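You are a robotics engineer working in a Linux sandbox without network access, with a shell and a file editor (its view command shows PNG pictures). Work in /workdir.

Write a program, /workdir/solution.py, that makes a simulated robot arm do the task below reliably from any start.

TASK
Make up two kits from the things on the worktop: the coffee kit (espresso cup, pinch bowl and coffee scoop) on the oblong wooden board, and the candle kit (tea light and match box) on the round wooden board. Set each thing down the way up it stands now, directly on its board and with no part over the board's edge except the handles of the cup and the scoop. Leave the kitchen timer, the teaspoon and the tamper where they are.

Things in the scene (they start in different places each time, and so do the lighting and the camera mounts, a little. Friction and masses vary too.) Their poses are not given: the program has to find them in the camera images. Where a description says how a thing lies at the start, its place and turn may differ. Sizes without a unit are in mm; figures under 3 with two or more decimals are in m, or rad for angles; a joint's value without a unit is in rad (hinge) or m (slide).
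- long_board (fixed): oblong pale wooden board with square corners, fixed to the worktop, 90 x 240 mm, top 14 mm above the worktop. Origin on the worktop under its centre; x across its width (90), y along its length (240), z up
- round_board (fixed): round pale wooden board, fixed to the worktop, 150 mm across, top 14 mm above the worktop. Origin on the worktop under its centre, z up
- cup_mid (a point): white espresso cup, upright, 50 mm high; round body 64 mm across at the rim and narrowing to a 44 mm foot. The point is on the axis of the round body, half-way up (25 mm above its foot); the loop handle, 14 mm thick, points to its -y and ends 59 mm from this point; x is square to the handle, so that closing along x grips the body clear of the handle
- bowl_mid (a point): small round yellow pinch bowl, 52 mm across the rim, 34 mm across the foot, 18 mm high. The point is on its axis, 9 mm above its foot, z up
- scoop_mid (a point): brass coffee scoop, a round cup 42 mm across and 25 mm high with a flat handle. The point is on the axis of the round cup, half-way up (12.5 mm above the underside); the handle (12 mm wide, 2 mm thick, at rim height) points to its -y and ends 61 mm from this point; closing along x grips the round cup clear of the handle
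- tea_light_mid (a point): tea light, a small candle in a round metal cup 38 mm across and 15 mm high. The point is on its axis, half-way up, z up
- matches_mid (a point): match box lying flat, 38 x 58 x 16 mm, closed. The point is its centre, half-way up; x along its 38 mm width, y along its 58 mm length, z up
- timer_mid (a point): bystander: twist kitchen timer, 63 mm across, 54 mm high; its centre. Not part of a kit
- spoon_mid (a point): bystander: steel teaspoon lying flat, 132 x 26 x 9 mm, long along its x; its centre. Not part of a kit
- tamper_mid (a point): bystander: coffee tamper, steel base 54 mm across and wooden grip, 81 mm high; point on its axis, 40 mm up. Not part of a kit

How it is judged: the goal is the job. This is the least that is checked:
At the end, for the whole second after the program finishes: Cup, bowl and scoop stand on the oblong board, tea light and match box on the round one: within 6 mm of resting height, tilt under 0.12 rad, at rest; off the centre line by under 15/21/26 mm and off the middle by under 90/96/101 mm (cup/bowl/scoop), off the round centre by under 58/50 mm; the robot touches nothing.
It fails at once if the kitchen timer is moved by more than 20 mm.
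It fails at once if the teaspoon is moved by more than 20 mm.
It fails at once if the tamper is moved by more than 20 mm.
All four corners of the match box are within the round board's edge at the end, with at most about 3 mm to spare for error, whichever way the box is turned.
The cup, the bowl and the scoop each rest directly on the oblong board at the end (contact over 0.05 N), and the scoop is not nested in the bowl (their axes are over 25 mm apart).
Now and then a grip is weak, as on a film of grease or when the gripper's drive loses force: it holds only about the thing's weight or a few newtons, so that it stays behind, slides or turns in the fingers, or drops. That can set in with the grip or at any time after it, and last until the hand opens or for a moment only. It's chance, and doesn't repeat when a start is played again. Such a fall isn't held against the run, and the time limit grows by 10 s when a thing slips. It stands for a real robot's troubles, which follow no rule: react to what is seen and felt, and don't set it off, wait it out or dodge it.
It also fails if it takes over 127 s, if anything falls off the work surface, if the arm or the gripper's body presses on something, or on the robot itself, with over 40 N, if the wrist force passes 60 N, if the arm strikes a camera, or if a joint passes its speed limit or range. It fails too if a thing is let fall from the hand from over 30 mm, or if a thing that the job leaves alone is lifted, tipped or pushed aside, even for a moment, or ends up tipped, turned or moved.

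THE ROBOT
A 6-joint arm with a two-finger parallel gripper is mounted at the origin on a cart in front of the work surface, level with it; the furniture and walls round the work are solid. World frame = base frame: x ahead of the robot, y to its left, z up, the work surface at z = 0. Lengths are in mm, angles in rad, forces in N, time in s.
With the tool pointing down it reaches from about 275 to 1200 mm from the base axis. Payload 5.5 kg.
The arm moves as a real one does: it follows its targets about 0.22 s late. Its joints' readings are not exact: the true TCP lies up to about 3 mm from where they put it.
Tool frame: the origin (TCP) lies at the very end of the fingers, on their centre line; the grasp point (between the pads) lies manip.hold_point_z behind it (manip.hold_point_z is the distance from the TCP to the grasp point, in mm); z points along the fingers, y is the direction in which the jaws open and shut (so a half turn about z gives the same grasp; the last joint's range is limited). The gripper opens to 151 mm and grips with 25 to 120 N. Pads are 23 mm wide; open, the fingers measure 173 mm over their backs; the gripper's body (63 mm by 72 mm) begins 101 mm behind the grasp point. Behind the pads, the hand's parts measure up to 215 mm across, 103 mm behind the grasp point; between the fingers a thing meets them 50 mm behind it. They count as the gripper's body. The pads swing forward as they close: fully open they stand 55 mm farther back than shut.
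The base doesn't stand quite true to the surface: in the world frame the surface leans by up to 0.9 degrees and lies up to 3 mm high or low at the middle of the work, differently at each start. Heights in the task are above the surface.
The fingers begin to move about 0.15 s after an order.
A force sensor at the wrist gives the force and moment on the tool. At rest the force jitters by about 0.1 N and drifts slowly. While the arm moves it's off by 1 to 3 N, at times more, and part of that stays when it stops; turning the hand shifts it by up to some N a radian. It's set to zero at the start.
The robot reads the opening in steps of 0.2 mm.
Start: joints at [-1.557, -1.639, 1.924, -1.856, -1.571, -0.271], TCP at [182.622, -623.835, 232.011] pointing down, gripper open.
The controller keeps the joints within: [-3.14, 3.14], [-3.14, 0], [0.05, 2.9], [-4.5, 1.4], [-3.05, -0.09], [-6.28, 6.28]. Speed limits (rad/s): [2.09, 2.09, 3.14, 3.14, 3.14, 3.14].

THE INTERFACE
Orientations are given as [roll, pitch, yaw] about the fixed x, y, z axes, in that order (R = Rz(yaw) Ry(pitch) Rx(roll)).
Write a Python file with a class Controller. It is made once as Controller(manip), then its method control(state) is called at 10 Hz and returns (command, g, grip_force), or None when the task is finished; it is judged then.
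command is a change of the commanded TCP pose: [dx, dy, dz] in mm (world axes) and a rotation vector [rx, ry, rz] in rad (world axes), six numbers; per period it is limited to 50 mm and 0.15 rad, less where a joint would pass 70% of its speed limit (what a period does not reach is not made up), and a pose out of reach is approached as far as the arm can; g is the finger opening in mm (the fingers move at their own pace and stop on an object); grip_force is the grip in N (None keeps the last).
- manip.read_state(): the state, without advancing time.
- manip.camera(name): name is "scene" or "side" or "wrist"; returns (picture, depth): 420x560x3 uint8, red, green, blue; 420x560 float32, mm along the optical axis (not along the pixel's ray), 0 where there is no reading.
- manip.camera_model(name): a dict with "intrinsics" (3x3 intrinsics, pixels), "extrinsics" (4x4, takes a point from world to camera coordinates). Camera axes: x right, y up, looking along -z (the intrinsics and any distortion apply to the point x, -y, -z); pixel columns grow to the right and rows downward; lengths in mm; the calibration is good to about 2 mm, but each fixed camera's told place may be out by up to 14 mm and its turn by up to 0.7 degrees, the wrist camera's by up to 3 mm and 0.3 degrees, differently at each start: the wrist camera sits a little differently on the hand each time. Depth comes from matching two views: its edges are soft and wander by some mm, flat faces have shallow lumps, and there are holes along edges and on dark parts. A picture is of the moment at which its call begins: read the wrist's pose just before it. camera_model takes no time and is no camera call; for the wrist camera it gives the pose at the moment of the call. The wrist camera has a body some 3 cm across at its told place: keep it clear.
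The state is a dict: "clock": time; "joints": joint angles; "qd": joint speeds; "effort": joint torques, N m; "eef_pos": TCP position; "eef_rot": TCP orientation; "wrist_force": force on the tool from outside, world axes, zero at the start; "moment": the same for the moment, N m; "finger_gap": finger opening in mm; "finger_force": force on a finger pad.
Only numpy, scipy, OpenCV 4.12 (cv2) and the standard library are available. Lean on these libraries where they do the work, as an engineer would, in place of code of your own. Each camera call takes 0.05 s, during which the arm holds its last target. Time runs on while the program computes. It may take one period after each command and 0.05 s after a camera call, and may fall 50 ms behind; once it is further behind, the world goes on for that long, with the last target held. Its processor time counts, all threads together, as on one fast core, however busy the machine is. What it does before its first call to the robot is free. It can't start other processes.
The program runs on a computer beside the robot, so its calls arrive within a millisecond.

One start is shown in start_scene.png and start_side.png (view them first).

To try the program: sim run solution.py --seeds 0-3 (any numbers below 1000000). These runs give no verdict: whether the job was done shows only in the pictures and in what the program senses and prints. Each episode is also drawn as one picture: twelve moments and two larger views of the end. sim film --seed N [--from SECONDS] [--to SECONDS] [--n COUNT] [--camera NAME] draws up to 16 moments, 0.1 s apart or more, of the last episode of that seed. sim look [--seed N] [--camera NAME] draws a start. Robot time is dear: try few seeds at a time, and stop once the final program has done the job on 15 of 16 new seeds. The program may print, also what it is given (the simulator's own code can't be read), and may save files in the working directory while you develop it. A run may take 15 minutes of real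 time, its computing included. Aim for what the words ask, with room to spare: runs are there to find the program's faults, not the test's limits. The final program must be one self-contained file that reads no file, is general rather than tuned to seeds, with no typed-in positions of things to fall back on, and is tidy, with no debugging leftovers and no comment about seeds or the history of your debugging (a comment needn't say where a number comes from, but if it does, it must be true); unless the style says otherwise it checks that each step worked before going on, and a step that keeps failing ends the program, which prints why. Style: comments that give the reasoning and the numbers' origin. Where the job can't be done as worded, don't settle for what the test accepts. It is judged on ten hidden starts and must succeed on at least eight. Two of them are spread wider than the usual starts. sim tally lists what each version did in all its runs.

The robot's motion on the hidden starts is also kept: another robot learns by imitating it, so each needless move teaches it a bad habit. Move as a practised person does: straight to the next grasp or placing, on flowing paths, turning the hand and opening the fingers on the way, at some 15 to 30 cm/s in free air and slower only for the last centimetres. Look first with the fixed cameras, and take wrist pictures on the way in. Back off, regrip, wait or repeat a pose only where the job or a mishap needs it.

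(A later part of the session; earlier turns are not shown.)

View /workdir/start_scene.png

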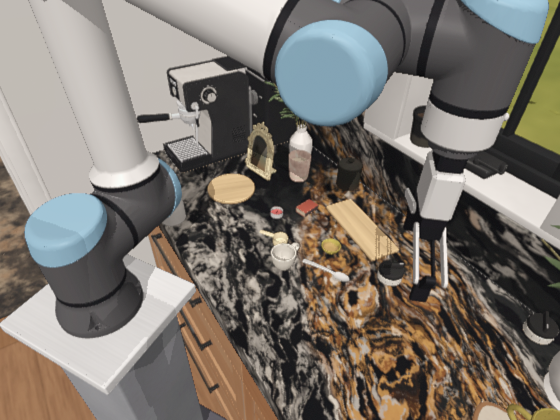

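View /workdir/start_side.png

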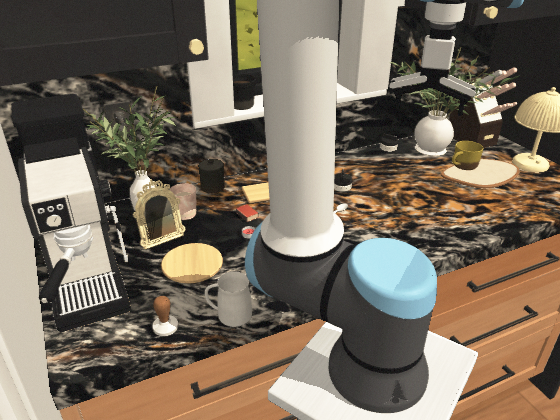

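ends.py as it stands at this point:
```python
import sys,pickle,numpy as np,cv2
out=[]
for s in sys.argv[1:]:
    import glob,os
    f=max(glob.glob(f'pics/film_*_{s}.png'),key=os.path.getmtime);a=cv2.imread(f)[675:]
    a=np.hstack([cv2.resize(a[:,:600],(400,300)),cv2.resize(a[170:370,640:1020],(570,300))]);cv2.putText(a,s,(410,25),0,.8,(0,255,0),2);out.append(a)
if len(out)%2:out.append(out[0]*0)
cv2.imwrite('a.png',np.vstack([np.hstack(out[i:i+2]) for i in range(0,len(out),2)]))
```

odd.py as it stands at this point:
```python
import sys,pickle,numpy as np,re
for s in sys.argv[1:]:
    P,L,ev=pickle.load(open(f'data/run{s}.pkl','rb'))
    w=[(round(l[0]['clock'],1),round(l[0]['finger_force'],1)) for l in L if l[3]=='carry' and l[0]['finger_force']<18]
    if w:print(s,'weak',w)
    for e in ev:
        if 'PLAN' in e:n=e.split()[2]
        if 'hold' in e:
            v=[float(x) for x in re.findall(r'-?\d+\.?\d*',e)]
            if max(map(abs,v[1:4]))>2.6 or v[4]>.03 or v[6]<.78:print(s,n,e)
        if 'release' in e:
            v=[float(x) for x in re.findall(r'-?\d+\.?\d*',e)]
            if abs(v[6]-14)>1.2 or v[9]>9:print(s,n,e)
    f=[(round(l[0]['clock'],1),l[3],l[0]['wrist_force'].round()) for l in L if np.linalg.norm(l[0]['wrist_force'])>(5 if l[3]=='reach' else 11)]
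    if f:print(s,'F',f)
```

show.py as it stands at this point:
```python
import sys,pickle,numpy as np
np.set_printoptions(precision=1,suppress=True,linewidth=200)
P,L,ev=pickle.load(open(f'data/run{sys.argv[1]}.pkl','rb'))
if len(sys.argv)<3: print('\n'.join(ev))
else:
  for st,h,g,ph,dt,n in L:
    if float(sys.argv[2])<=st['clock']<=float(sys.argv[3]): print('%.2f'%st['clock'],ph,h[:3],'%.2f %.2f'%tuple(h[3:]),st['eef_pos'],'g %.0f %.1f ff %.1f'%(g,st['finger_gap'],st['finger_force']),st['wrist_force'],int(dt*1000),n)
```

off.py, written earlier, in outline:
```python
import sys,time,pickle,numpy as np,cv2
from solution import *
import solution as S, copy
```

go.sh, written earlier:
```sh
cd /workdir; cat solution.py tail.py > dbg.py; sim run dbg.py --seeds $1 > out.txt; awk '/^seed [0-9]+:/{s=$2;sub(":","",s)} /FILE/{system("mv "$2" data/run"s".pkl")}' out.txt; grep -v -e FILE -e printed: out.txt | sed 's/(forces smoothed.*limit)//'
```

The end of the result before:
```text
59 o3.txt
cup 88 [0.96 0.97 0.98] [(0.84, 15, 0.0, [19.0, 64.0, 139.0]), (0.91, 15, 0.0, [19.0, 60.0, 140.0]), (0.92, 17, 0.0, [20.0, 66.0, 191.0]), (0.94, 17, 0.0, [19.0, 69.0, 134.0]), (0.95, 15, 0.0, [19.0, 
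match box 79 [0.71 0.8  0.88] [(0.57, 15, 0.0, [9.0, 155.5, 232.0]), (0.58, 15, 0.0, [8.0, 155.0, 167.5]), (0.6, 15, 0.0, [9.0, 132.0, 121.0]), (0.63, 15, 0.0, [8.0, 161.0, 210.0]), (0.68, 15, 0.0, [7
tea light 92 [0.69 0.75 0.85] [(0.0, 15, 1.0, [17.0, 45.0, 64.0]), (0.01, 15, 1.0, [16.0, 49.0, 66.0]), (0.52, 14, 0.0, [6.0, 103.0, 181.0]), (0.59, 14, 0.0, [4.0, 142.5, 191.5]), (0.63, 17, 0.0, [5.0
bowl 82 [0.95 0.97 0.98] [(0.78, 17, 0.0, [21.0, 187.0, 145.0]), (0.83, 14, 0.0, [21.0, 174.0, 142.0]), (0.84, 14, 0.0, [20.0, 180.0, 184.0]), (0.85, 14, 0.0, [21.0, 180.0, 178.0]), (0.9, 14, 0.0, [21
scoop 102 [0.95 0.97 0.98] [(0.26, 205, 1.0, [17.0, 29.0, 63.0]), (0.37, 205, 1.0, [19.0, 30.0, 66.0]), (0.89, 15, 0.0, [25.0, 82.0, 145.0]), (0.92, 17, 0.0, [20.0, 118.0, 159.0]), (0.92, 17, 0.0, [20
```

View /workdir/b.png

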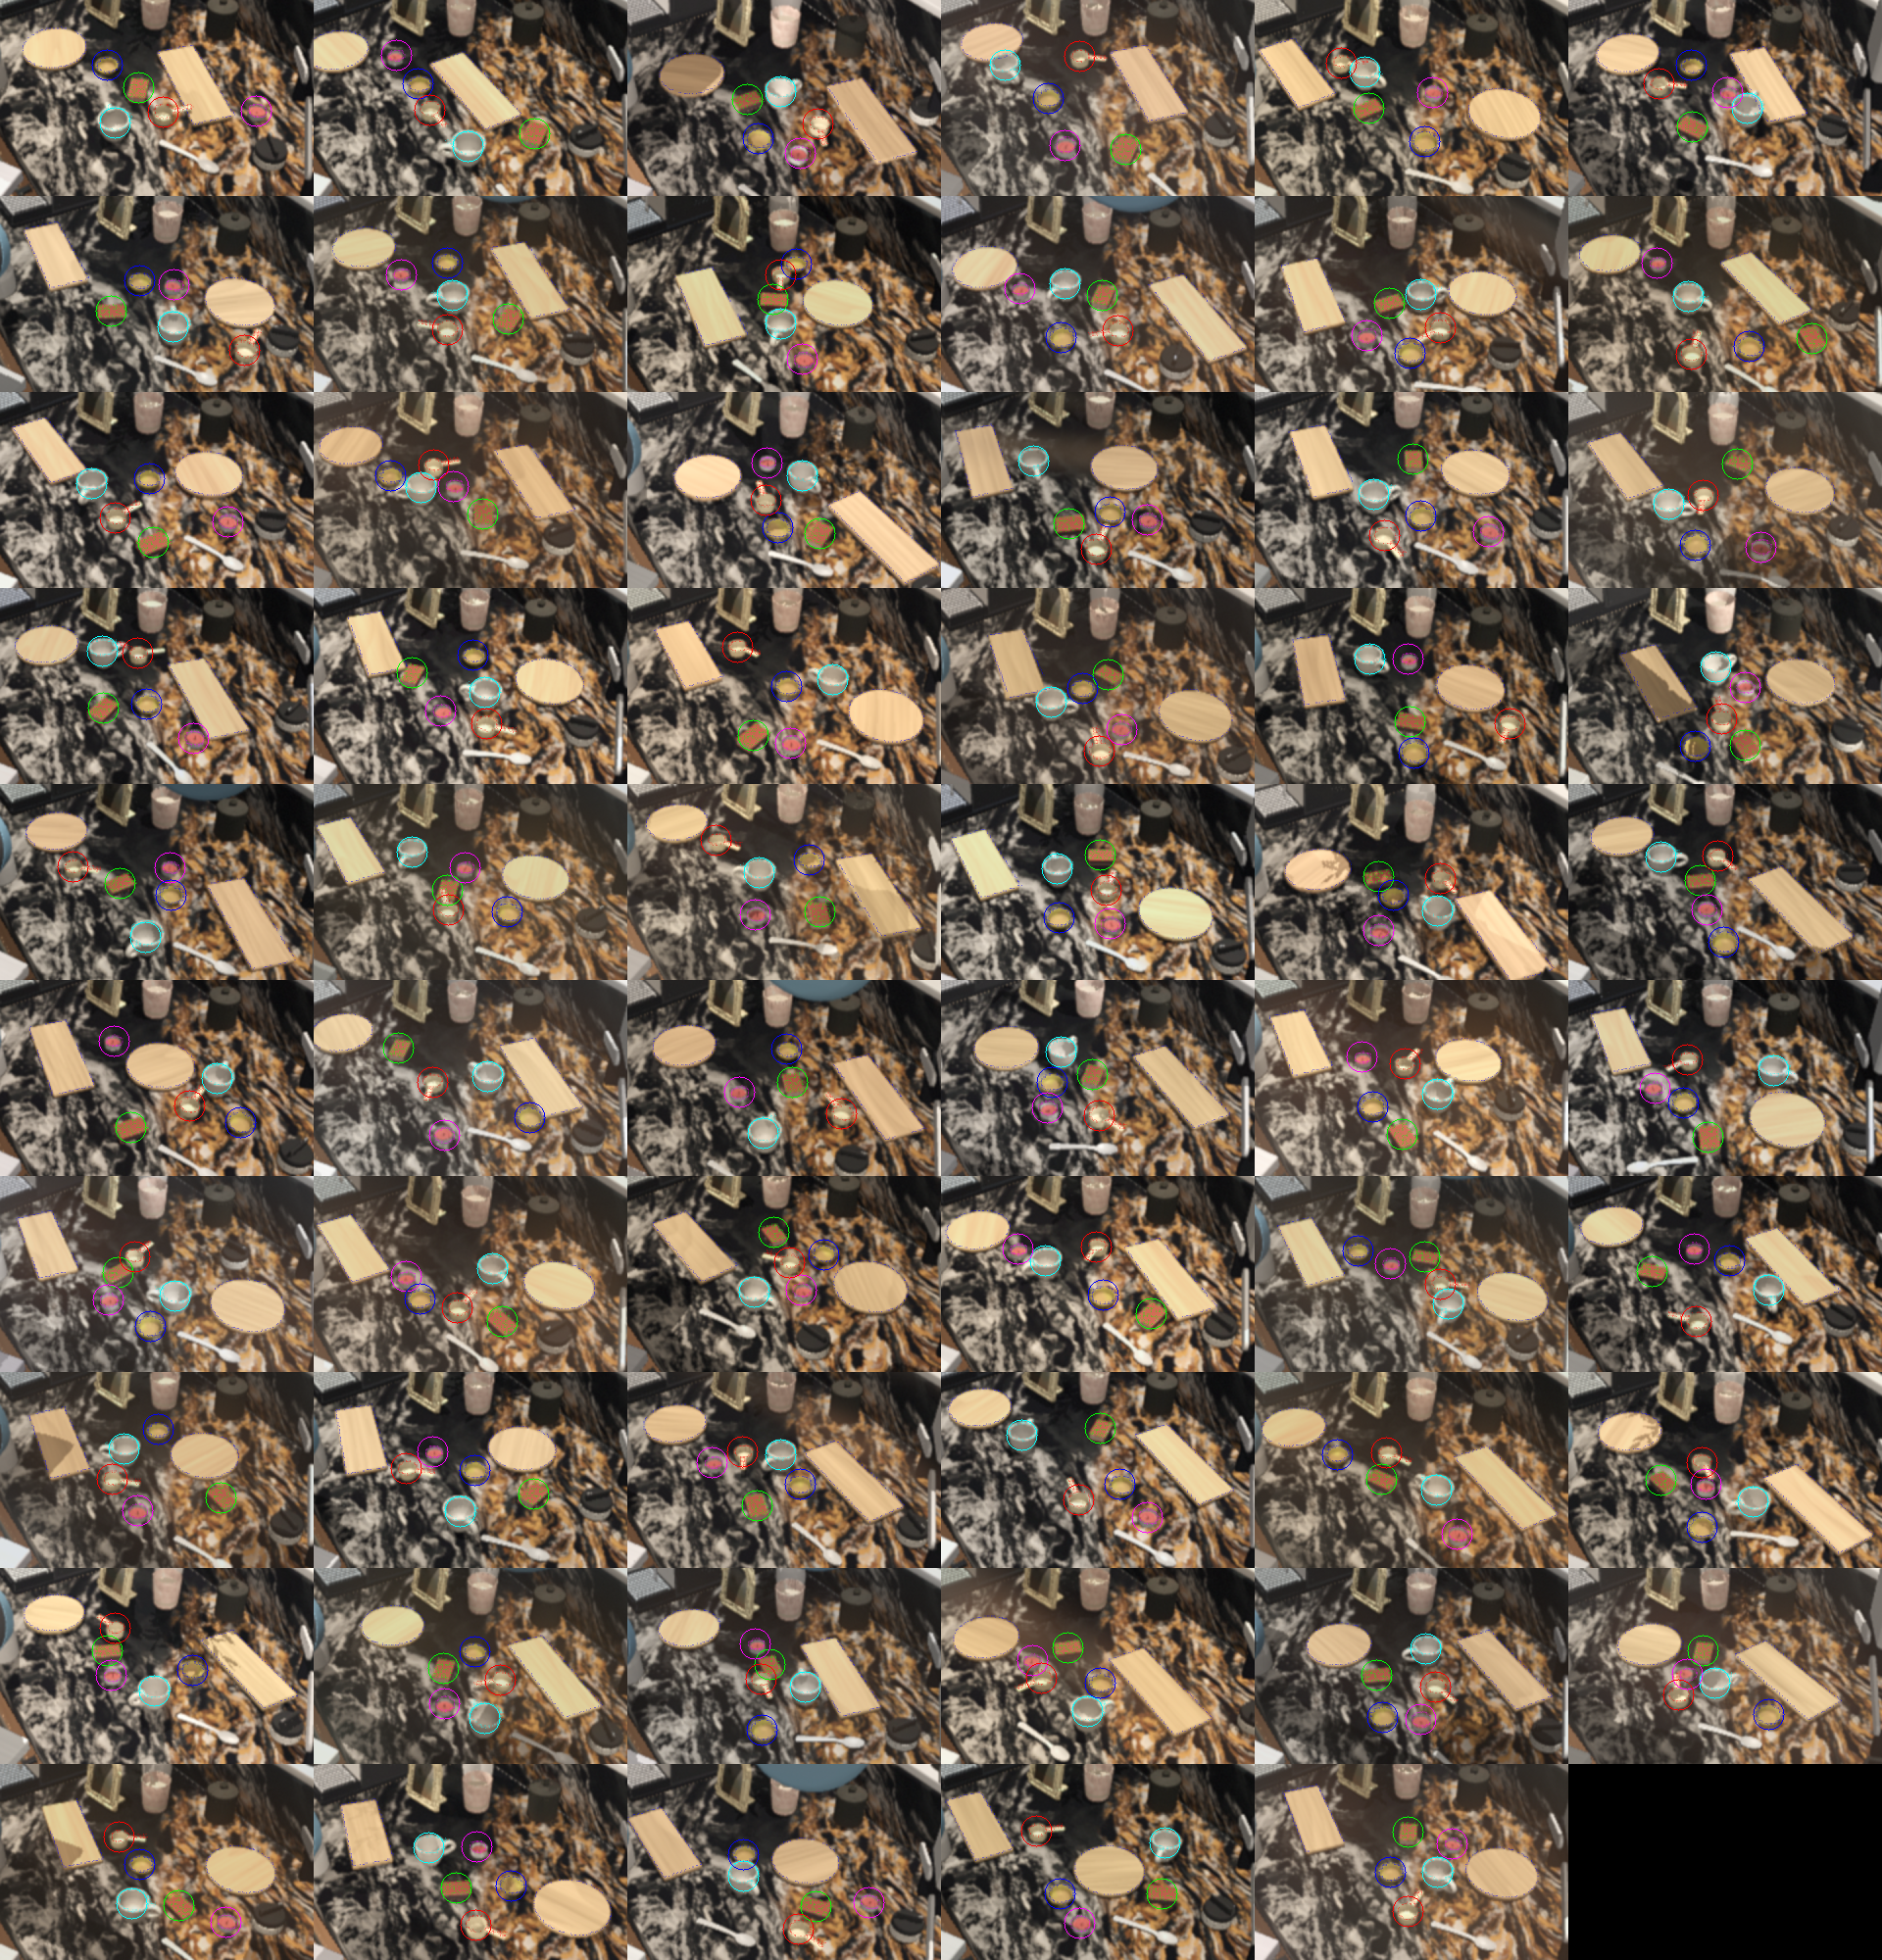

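```bash
cd /workdir; bash gof.sh 53; md5sum solution.py; sim run solution.py --seeds 300-307 | grep -v -e printed: -e drawn | sed 's/(forces smoothed.*limit)//' | tee final1.txt; python3 ends.py $(seq 300 307)
```

View /workdir/a.png

```text
seed 53: ran (78.69 s, 2.89 s of it while the program computed)
  peaks : {'wrist_N': 16.29, 'joint_speed': 0.48}
    3.7 INJECT tea light [ 492.7  -450.     28.39]
    4.4 s, tea light: it slipped in the fingers
    7.2 INJECT match box [ 402.28 -398.21    1.55]
    7.9 s, match box: it slipped in the fingers
    16.4 INJECT cup [433.25 -95.66  30.06]
    17.3 s, cup: it slipped in the fingers
    28.8 INJECT bowl [ 468.42 -191.12   19.63]
    29.6 s, bowl: it slipped in the fingers
    32.2 s, cup: the fingers closed to 50 mm, not 71
    42.8 INJECT scoop [ 351.17 -251.26   98.17]
    43.5 s, scoop: it slipped in the fingers
    60.3 s, scoop: a closer look calls for another grasp
    66.2 s, cup: a closer look calls for another grasp
    69.0 s, scoop: the fingers closed to 23 mm, not 44
    75.7 s, cup: a closer look calls for another grasp
    77.4 s, scoop: a closer look calls for another grasp
    Both kits are made up. Seen inside the boards' edges, in mm: cup 7, match box 16, tea light 20, bowl 19, scoop 8.
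    margins cup 7/0.00, match box 16/0.00, tea light 20/0.00, bowl 19/0.00, scoop 8/0.00 | pics 78 slow ticks 25
seed 53 drawn, picture: /workdir/pics/film_103_53.png
1 run
ed1ab8b7668d871bd8372e2a74a87dc2  solution.py
seed 300: ran (28.48 s, 0.48 s of it while the program computed)
  peaks : {'wrist_N': 10.5, 'joint_speed': 0.41}
    Both kits are made up. Seen inside the boards' edges, in mm: cup 12, match box 20, tea light 18, bowl 18, scoop 19.
seed 301: ran (29.35 s, 0.45 s of it while the program computed)
  peaks : {'wrist_N': 10.47, 'joint_speed': 0.38}
    Both kits are made up. Seen inside the boards' edges, in mm: cup 12, match box 20, tea light 17, bowl 17, scoop 18.
seed 302: ran (30.33 s, 0.48 s of it while the program computed)
  peaks : {'wrist_N': 10.47, 'joint_speed': 0.32}
    22.1 s, scoop: a closer look calls for another grasp
    23.2 s, scoop: a closer look calls for another grasp
    Both kits are made up. Seen inside the boards' edges, in mm: cup 9, match box 18, tea light 15, bowl 19, scoop 15.
seed 303: ran (28.17 s, 0.52 s of it while the program computed)
  peaks : {'wrist_N': 10.21, 'joint_speed': 0.45}
    Both kits are made up. Seen inside the boards' edges, in mm: cup 13, match box 18, tea light 19, bowl 17, scoop 16.
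seed 304: ran (29.34 s, 0.64 s of it while the program computed)
  peaks : {'wrist_N': 43.83, 'joint_speed': 0.38}
    Both kits are made up. Seen inside the boards' edges, in mm: cup 12, match box 15, tea light 17, bowl 18, scoop 19.
seed 305: ran (27.25 s, 0.45 s of it while the program computed)
  peaks : {'wrist_N': 9.76, 'joint_speed': 0.34}
    Both kits are made up. Seen inside the boards' edges, in mm: cup 12, match box 15, tea light 18, bowl 19, scoop 17.
seed 306: ran (28.41 s, 0.46 s of it while the program computed)
  peaks : {'wrist_N': 8.73, 'joint_speed': 0.28}
    Both kits are made up. Seen inside the boards' edges, in mm: cup 12, match box 19, tea light 17, bowl 18, scoop 16.
seed 307: ran (28.52 s, 0.42 s of it while the program computed)
  peaks : {'wrist_N': 9.85, 'joint_speed': 0.49}
    Both kits are made up. Seen inside the boards' edges, in mm: cup 12, match box 21, tea light 16, bowl 19, scoop 17.
8 run
```

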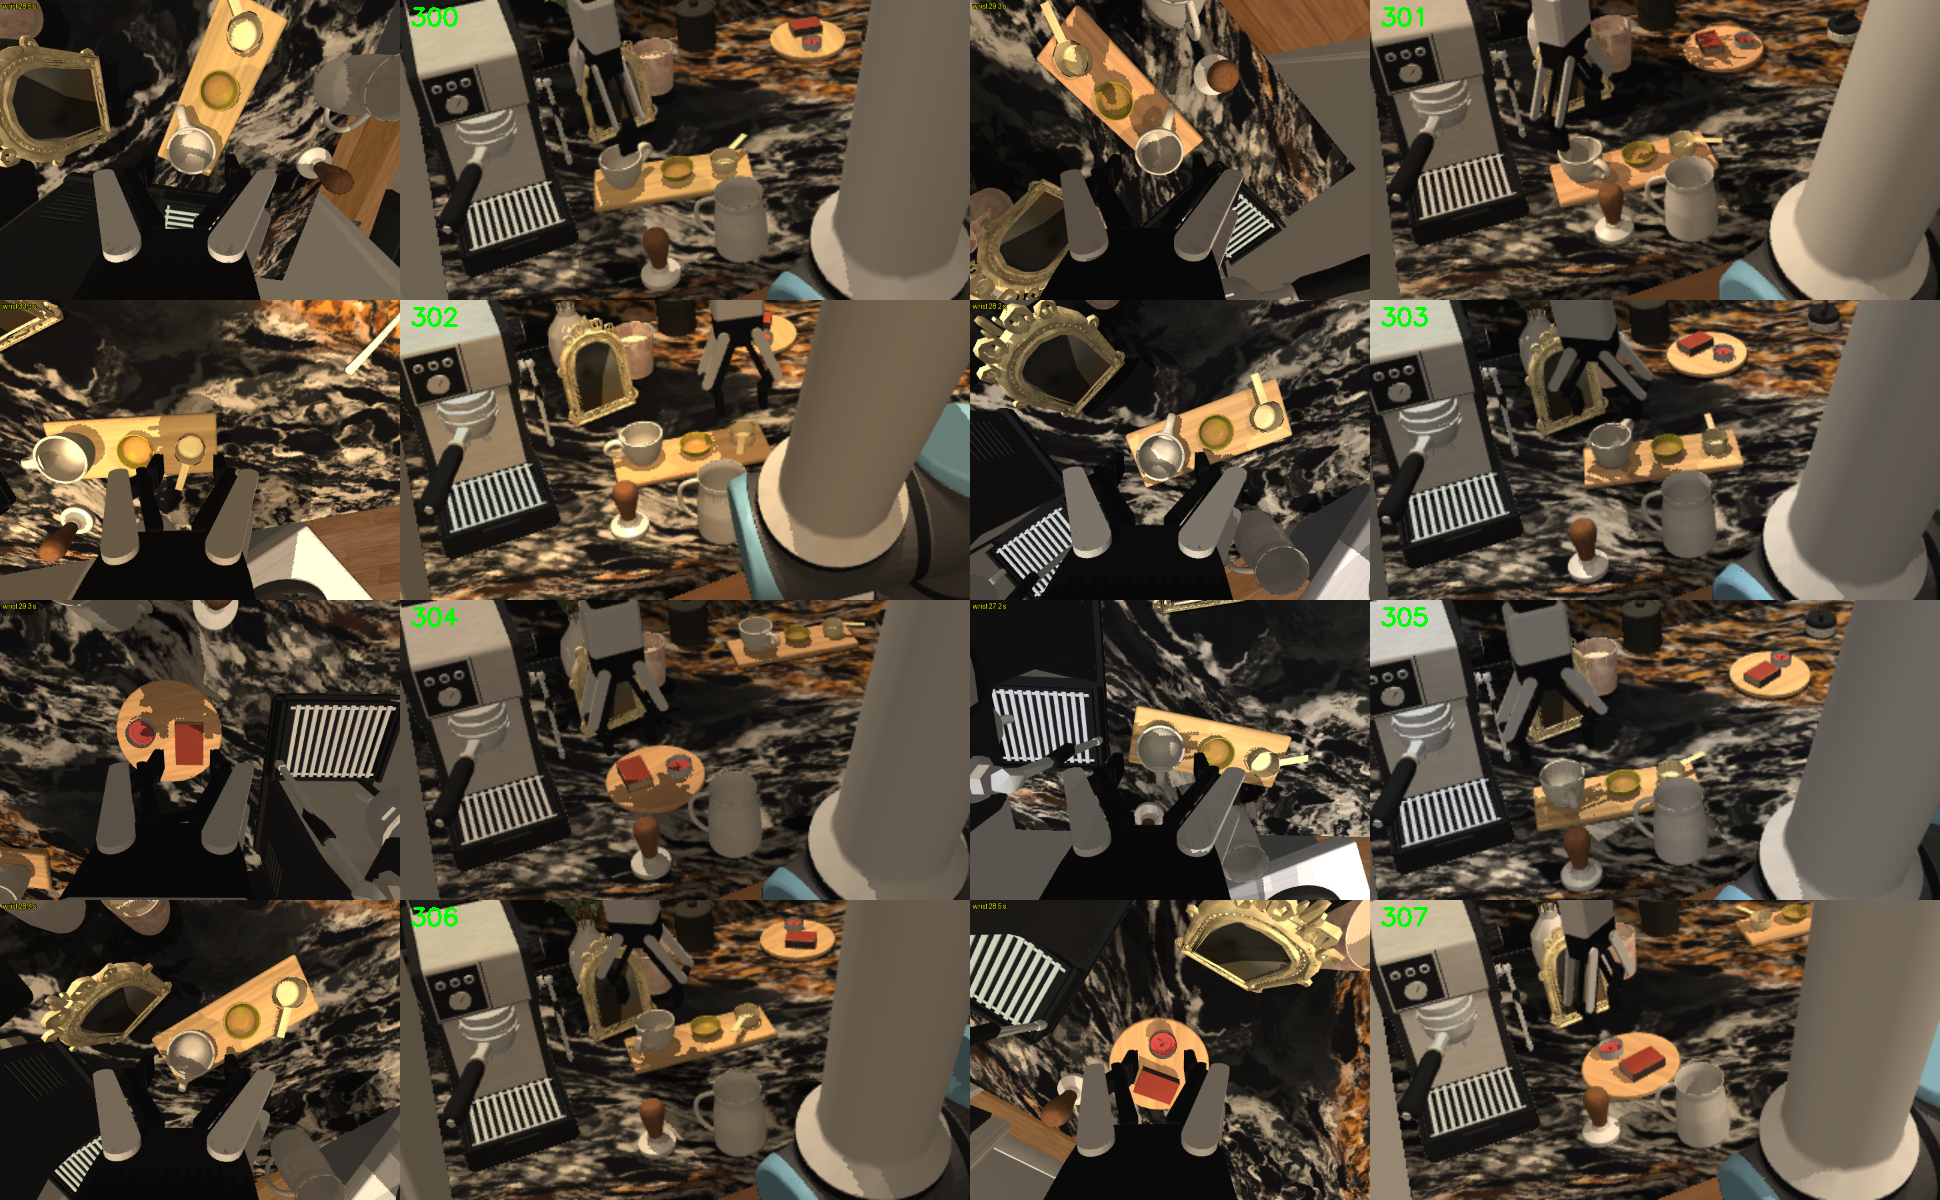

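```bash
cd /workdir; bash go.sh 304; python3 odd.py 304; bash go.sh 302; python3 show.py 302 | tail -9; cat > d7.py <<'E'
from off import *
P,L,ev=pickle.load(open('data/run302.pkl','rb'));sh=[Shot(p[0],cv2.imdecode(p[1],1),np.float32(p[2]/20),p[3],p[4]) for p in P]
w=World();st=sh[0].state;hand=np.r_[st['eef_pos'],st['eef_rot'][2],0];w.survey(*sh[:3],hand);o=[]
for i in range(3,len(sh)-1):
    v=w.view(sh[i],hand);w.plane=v.plane
    for t in w.things:t.pose=P[i+1][5][t.name]
    t=w.things[4]
    if t.pose is not None: print(round(sh[i].state['clock'],1),t.pose[:3,3],round(heading_of(t.pose),2),np.array(t.agreement(t.pose,v)))
    if sh[i].state['clock']>20:o.append(draw(w,v)[:600,260:860])
cv2.imwrite('b.png',np.hstack(o[:4]))
E
python3 d7.py
```

View /workdir/b.png

```text
seed 304: ran (29.44 s, 0.44 s of it while the program computed)
  peaks : {'wrist_N': 11.53, 'joint_speed': 0.38}
    Both kits are made up. Seen inside the boards' edges, in mm: cup 12, match box 22, tea light 17, bowl 19, scoop 18.
    margins cup 12/0.00, match box 22/0.00, tea light 17/0.00, bowl 19/0.00, scoop 18/0.00 | pics 26 slow ticks 1
seed 304 drawn, picture: /workdir/pics/film_112_304.png
1 run
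304 weak [(8.4, 17.1), (8.6, 16.9), (8.7, 16.9), (8.8, 16.9), (8.9, 16.9), (9.0, 16.9), (9.1, 16.9), (9.2, 16.9), (9.3, 16.9), (9.4, 16.9), (9.5, 16.9), (9.6, 16.9), (9.7, 16.9), (9.8, 16.9), (9.9, 17.0)]
304 F [(8.0, 'carry', array([-2.,  4., 16.])), (12.8, 'carry', array([-2.,  2., 13.]))]
seed 302: ran (30.21 s, 0.26 s of it while the program computed)
  peaks : {'wrist_N': 11.87, 'joint_speed': 0.34}
    22.0 s, scoop: a closer look calls for another grasp
    23.1 s, scoop: a closer look calls for another grasp
    Both kits are made up. Seen inside the boards' edges, in mm: cup 9, match box 19, tea light 15, bowl 19, scoop 16.
    margins cup 9/0.00, match box 19/0.00, tea light 15/0.00, bowl 19/0.00, scoop 16/0.00 | pics 29 slow ticks 3
seed 302 drawn, picture: /workdir/pics/film_113_302.png
1 run
19.71   hold [-0.15  0.23 -0.  ] tilt 0.00 [0.68 0.98] gap 56.4
20.71   release [ 589.28 -426.41   13.52   -1.09   -0.  ] foot 14.2 F [-1.42  0.92  4.33]
21.01 PLAN scoop [ 500.94 -519.8     1.71   -1.03    0.  ] turn 0.00 endlean 0.00 cost 1.5 room 19.0
22.01 PLAN scoop [ 500.81 -517.66    1.71   -0.34    0.  ] turn 0.00 endlean 0.00 cost 4.6 room 4.0
23.11 PLAN scoop [ 501.67 -518.7     1.7    -0.75    0.  ] turn 0.00 endlean 0.00 cost 1.7 room 23.5
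24.76   gripped 39.6 [ 501.99 -518.75    1.99   -0.75   -0.  ] [-0.24 -0.    1.99]
25.31   hold [ 0.44 -0.31 -0.  ] tilt 0.00 [0.67 0.88] gap 39.6
26.76   hold [-0.27 -0.23  0.  ] tilt 0.00 [0.67 0.89] gap 39.6
27.76   release [ 401.77 -114.87   16.13   -0.75   -0.  ] foot 14.1 F [-0.8   0.5   5.52]
1.6 [ 500.94 -519.8     0.  ] -2.6 [0.98 0.85]
2.1 [ 500.94 -519.8     0.  ] -2.6 [1.   0.85]
3.8 [ 500.94 -519.8     0.  ] -2.6 [0.75 0.84]
4.5 [ 500.94 -519.8     0.  ] -2.6 [0. 0.]
5.1 [ 500.94 -519.8     0.  ] -2.6 [0. 0.]
6.7 [ 500.94 -519.8     0.  ] -2.6 [0. 0.]
7.2 [ 500.94 -519.8     0.  ] -2.6 [0. 0.]
8.2 [ 500.94 -519.8     0.  ] -2.6 [0. 0.]
9.6 [ 500.94 -519.8     0.  ] -2.6 [0. 0.]
10.1 [ 500.94 -519.8     0.  ] -2.6 [0.1  0.75]
11.9 [ 500.94 -519.8     0.  ] -2.6 [0.61 0.76]
12.4 [ 500.94 -519.8     0.  ] -2.6 [0. 0.]
13.7 [ 500.94 -519.8     0.  ] -2.6 [0. 0.]
14.6 [ 500.94 -519.8     0.  ] -2.6 [0. 0.]
16.4 [ 500.94 -519.8     0.  ] -2.6 [0. 0.]
17.2 [ 500.94 -519.8     0.  ] -2.6 [0. 0.]
18.5 [ 500.94 -519.8     0.  ] -2.6 [0. 0.]
19.6 [ 500.94 -519.8     0.  ] -2.6 [0.99 0.74]
21.4 [ 500.94 -519.8     0.  ] -2.6 [1.   0.76]
21.9 [ 500.81 -517.66    0.  ] -1.39 [0.85 0.75]
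22.4 [ 501.61 -518.66    0.  ] -2.61 [1.   0.92]
23.0 [ 501.67 -518.7     0.  ] -2.58 [0.98 0.9 ]
26.6 [ 402.09 -114.42   14.  ] -2.56 [0.27 0.05]
```

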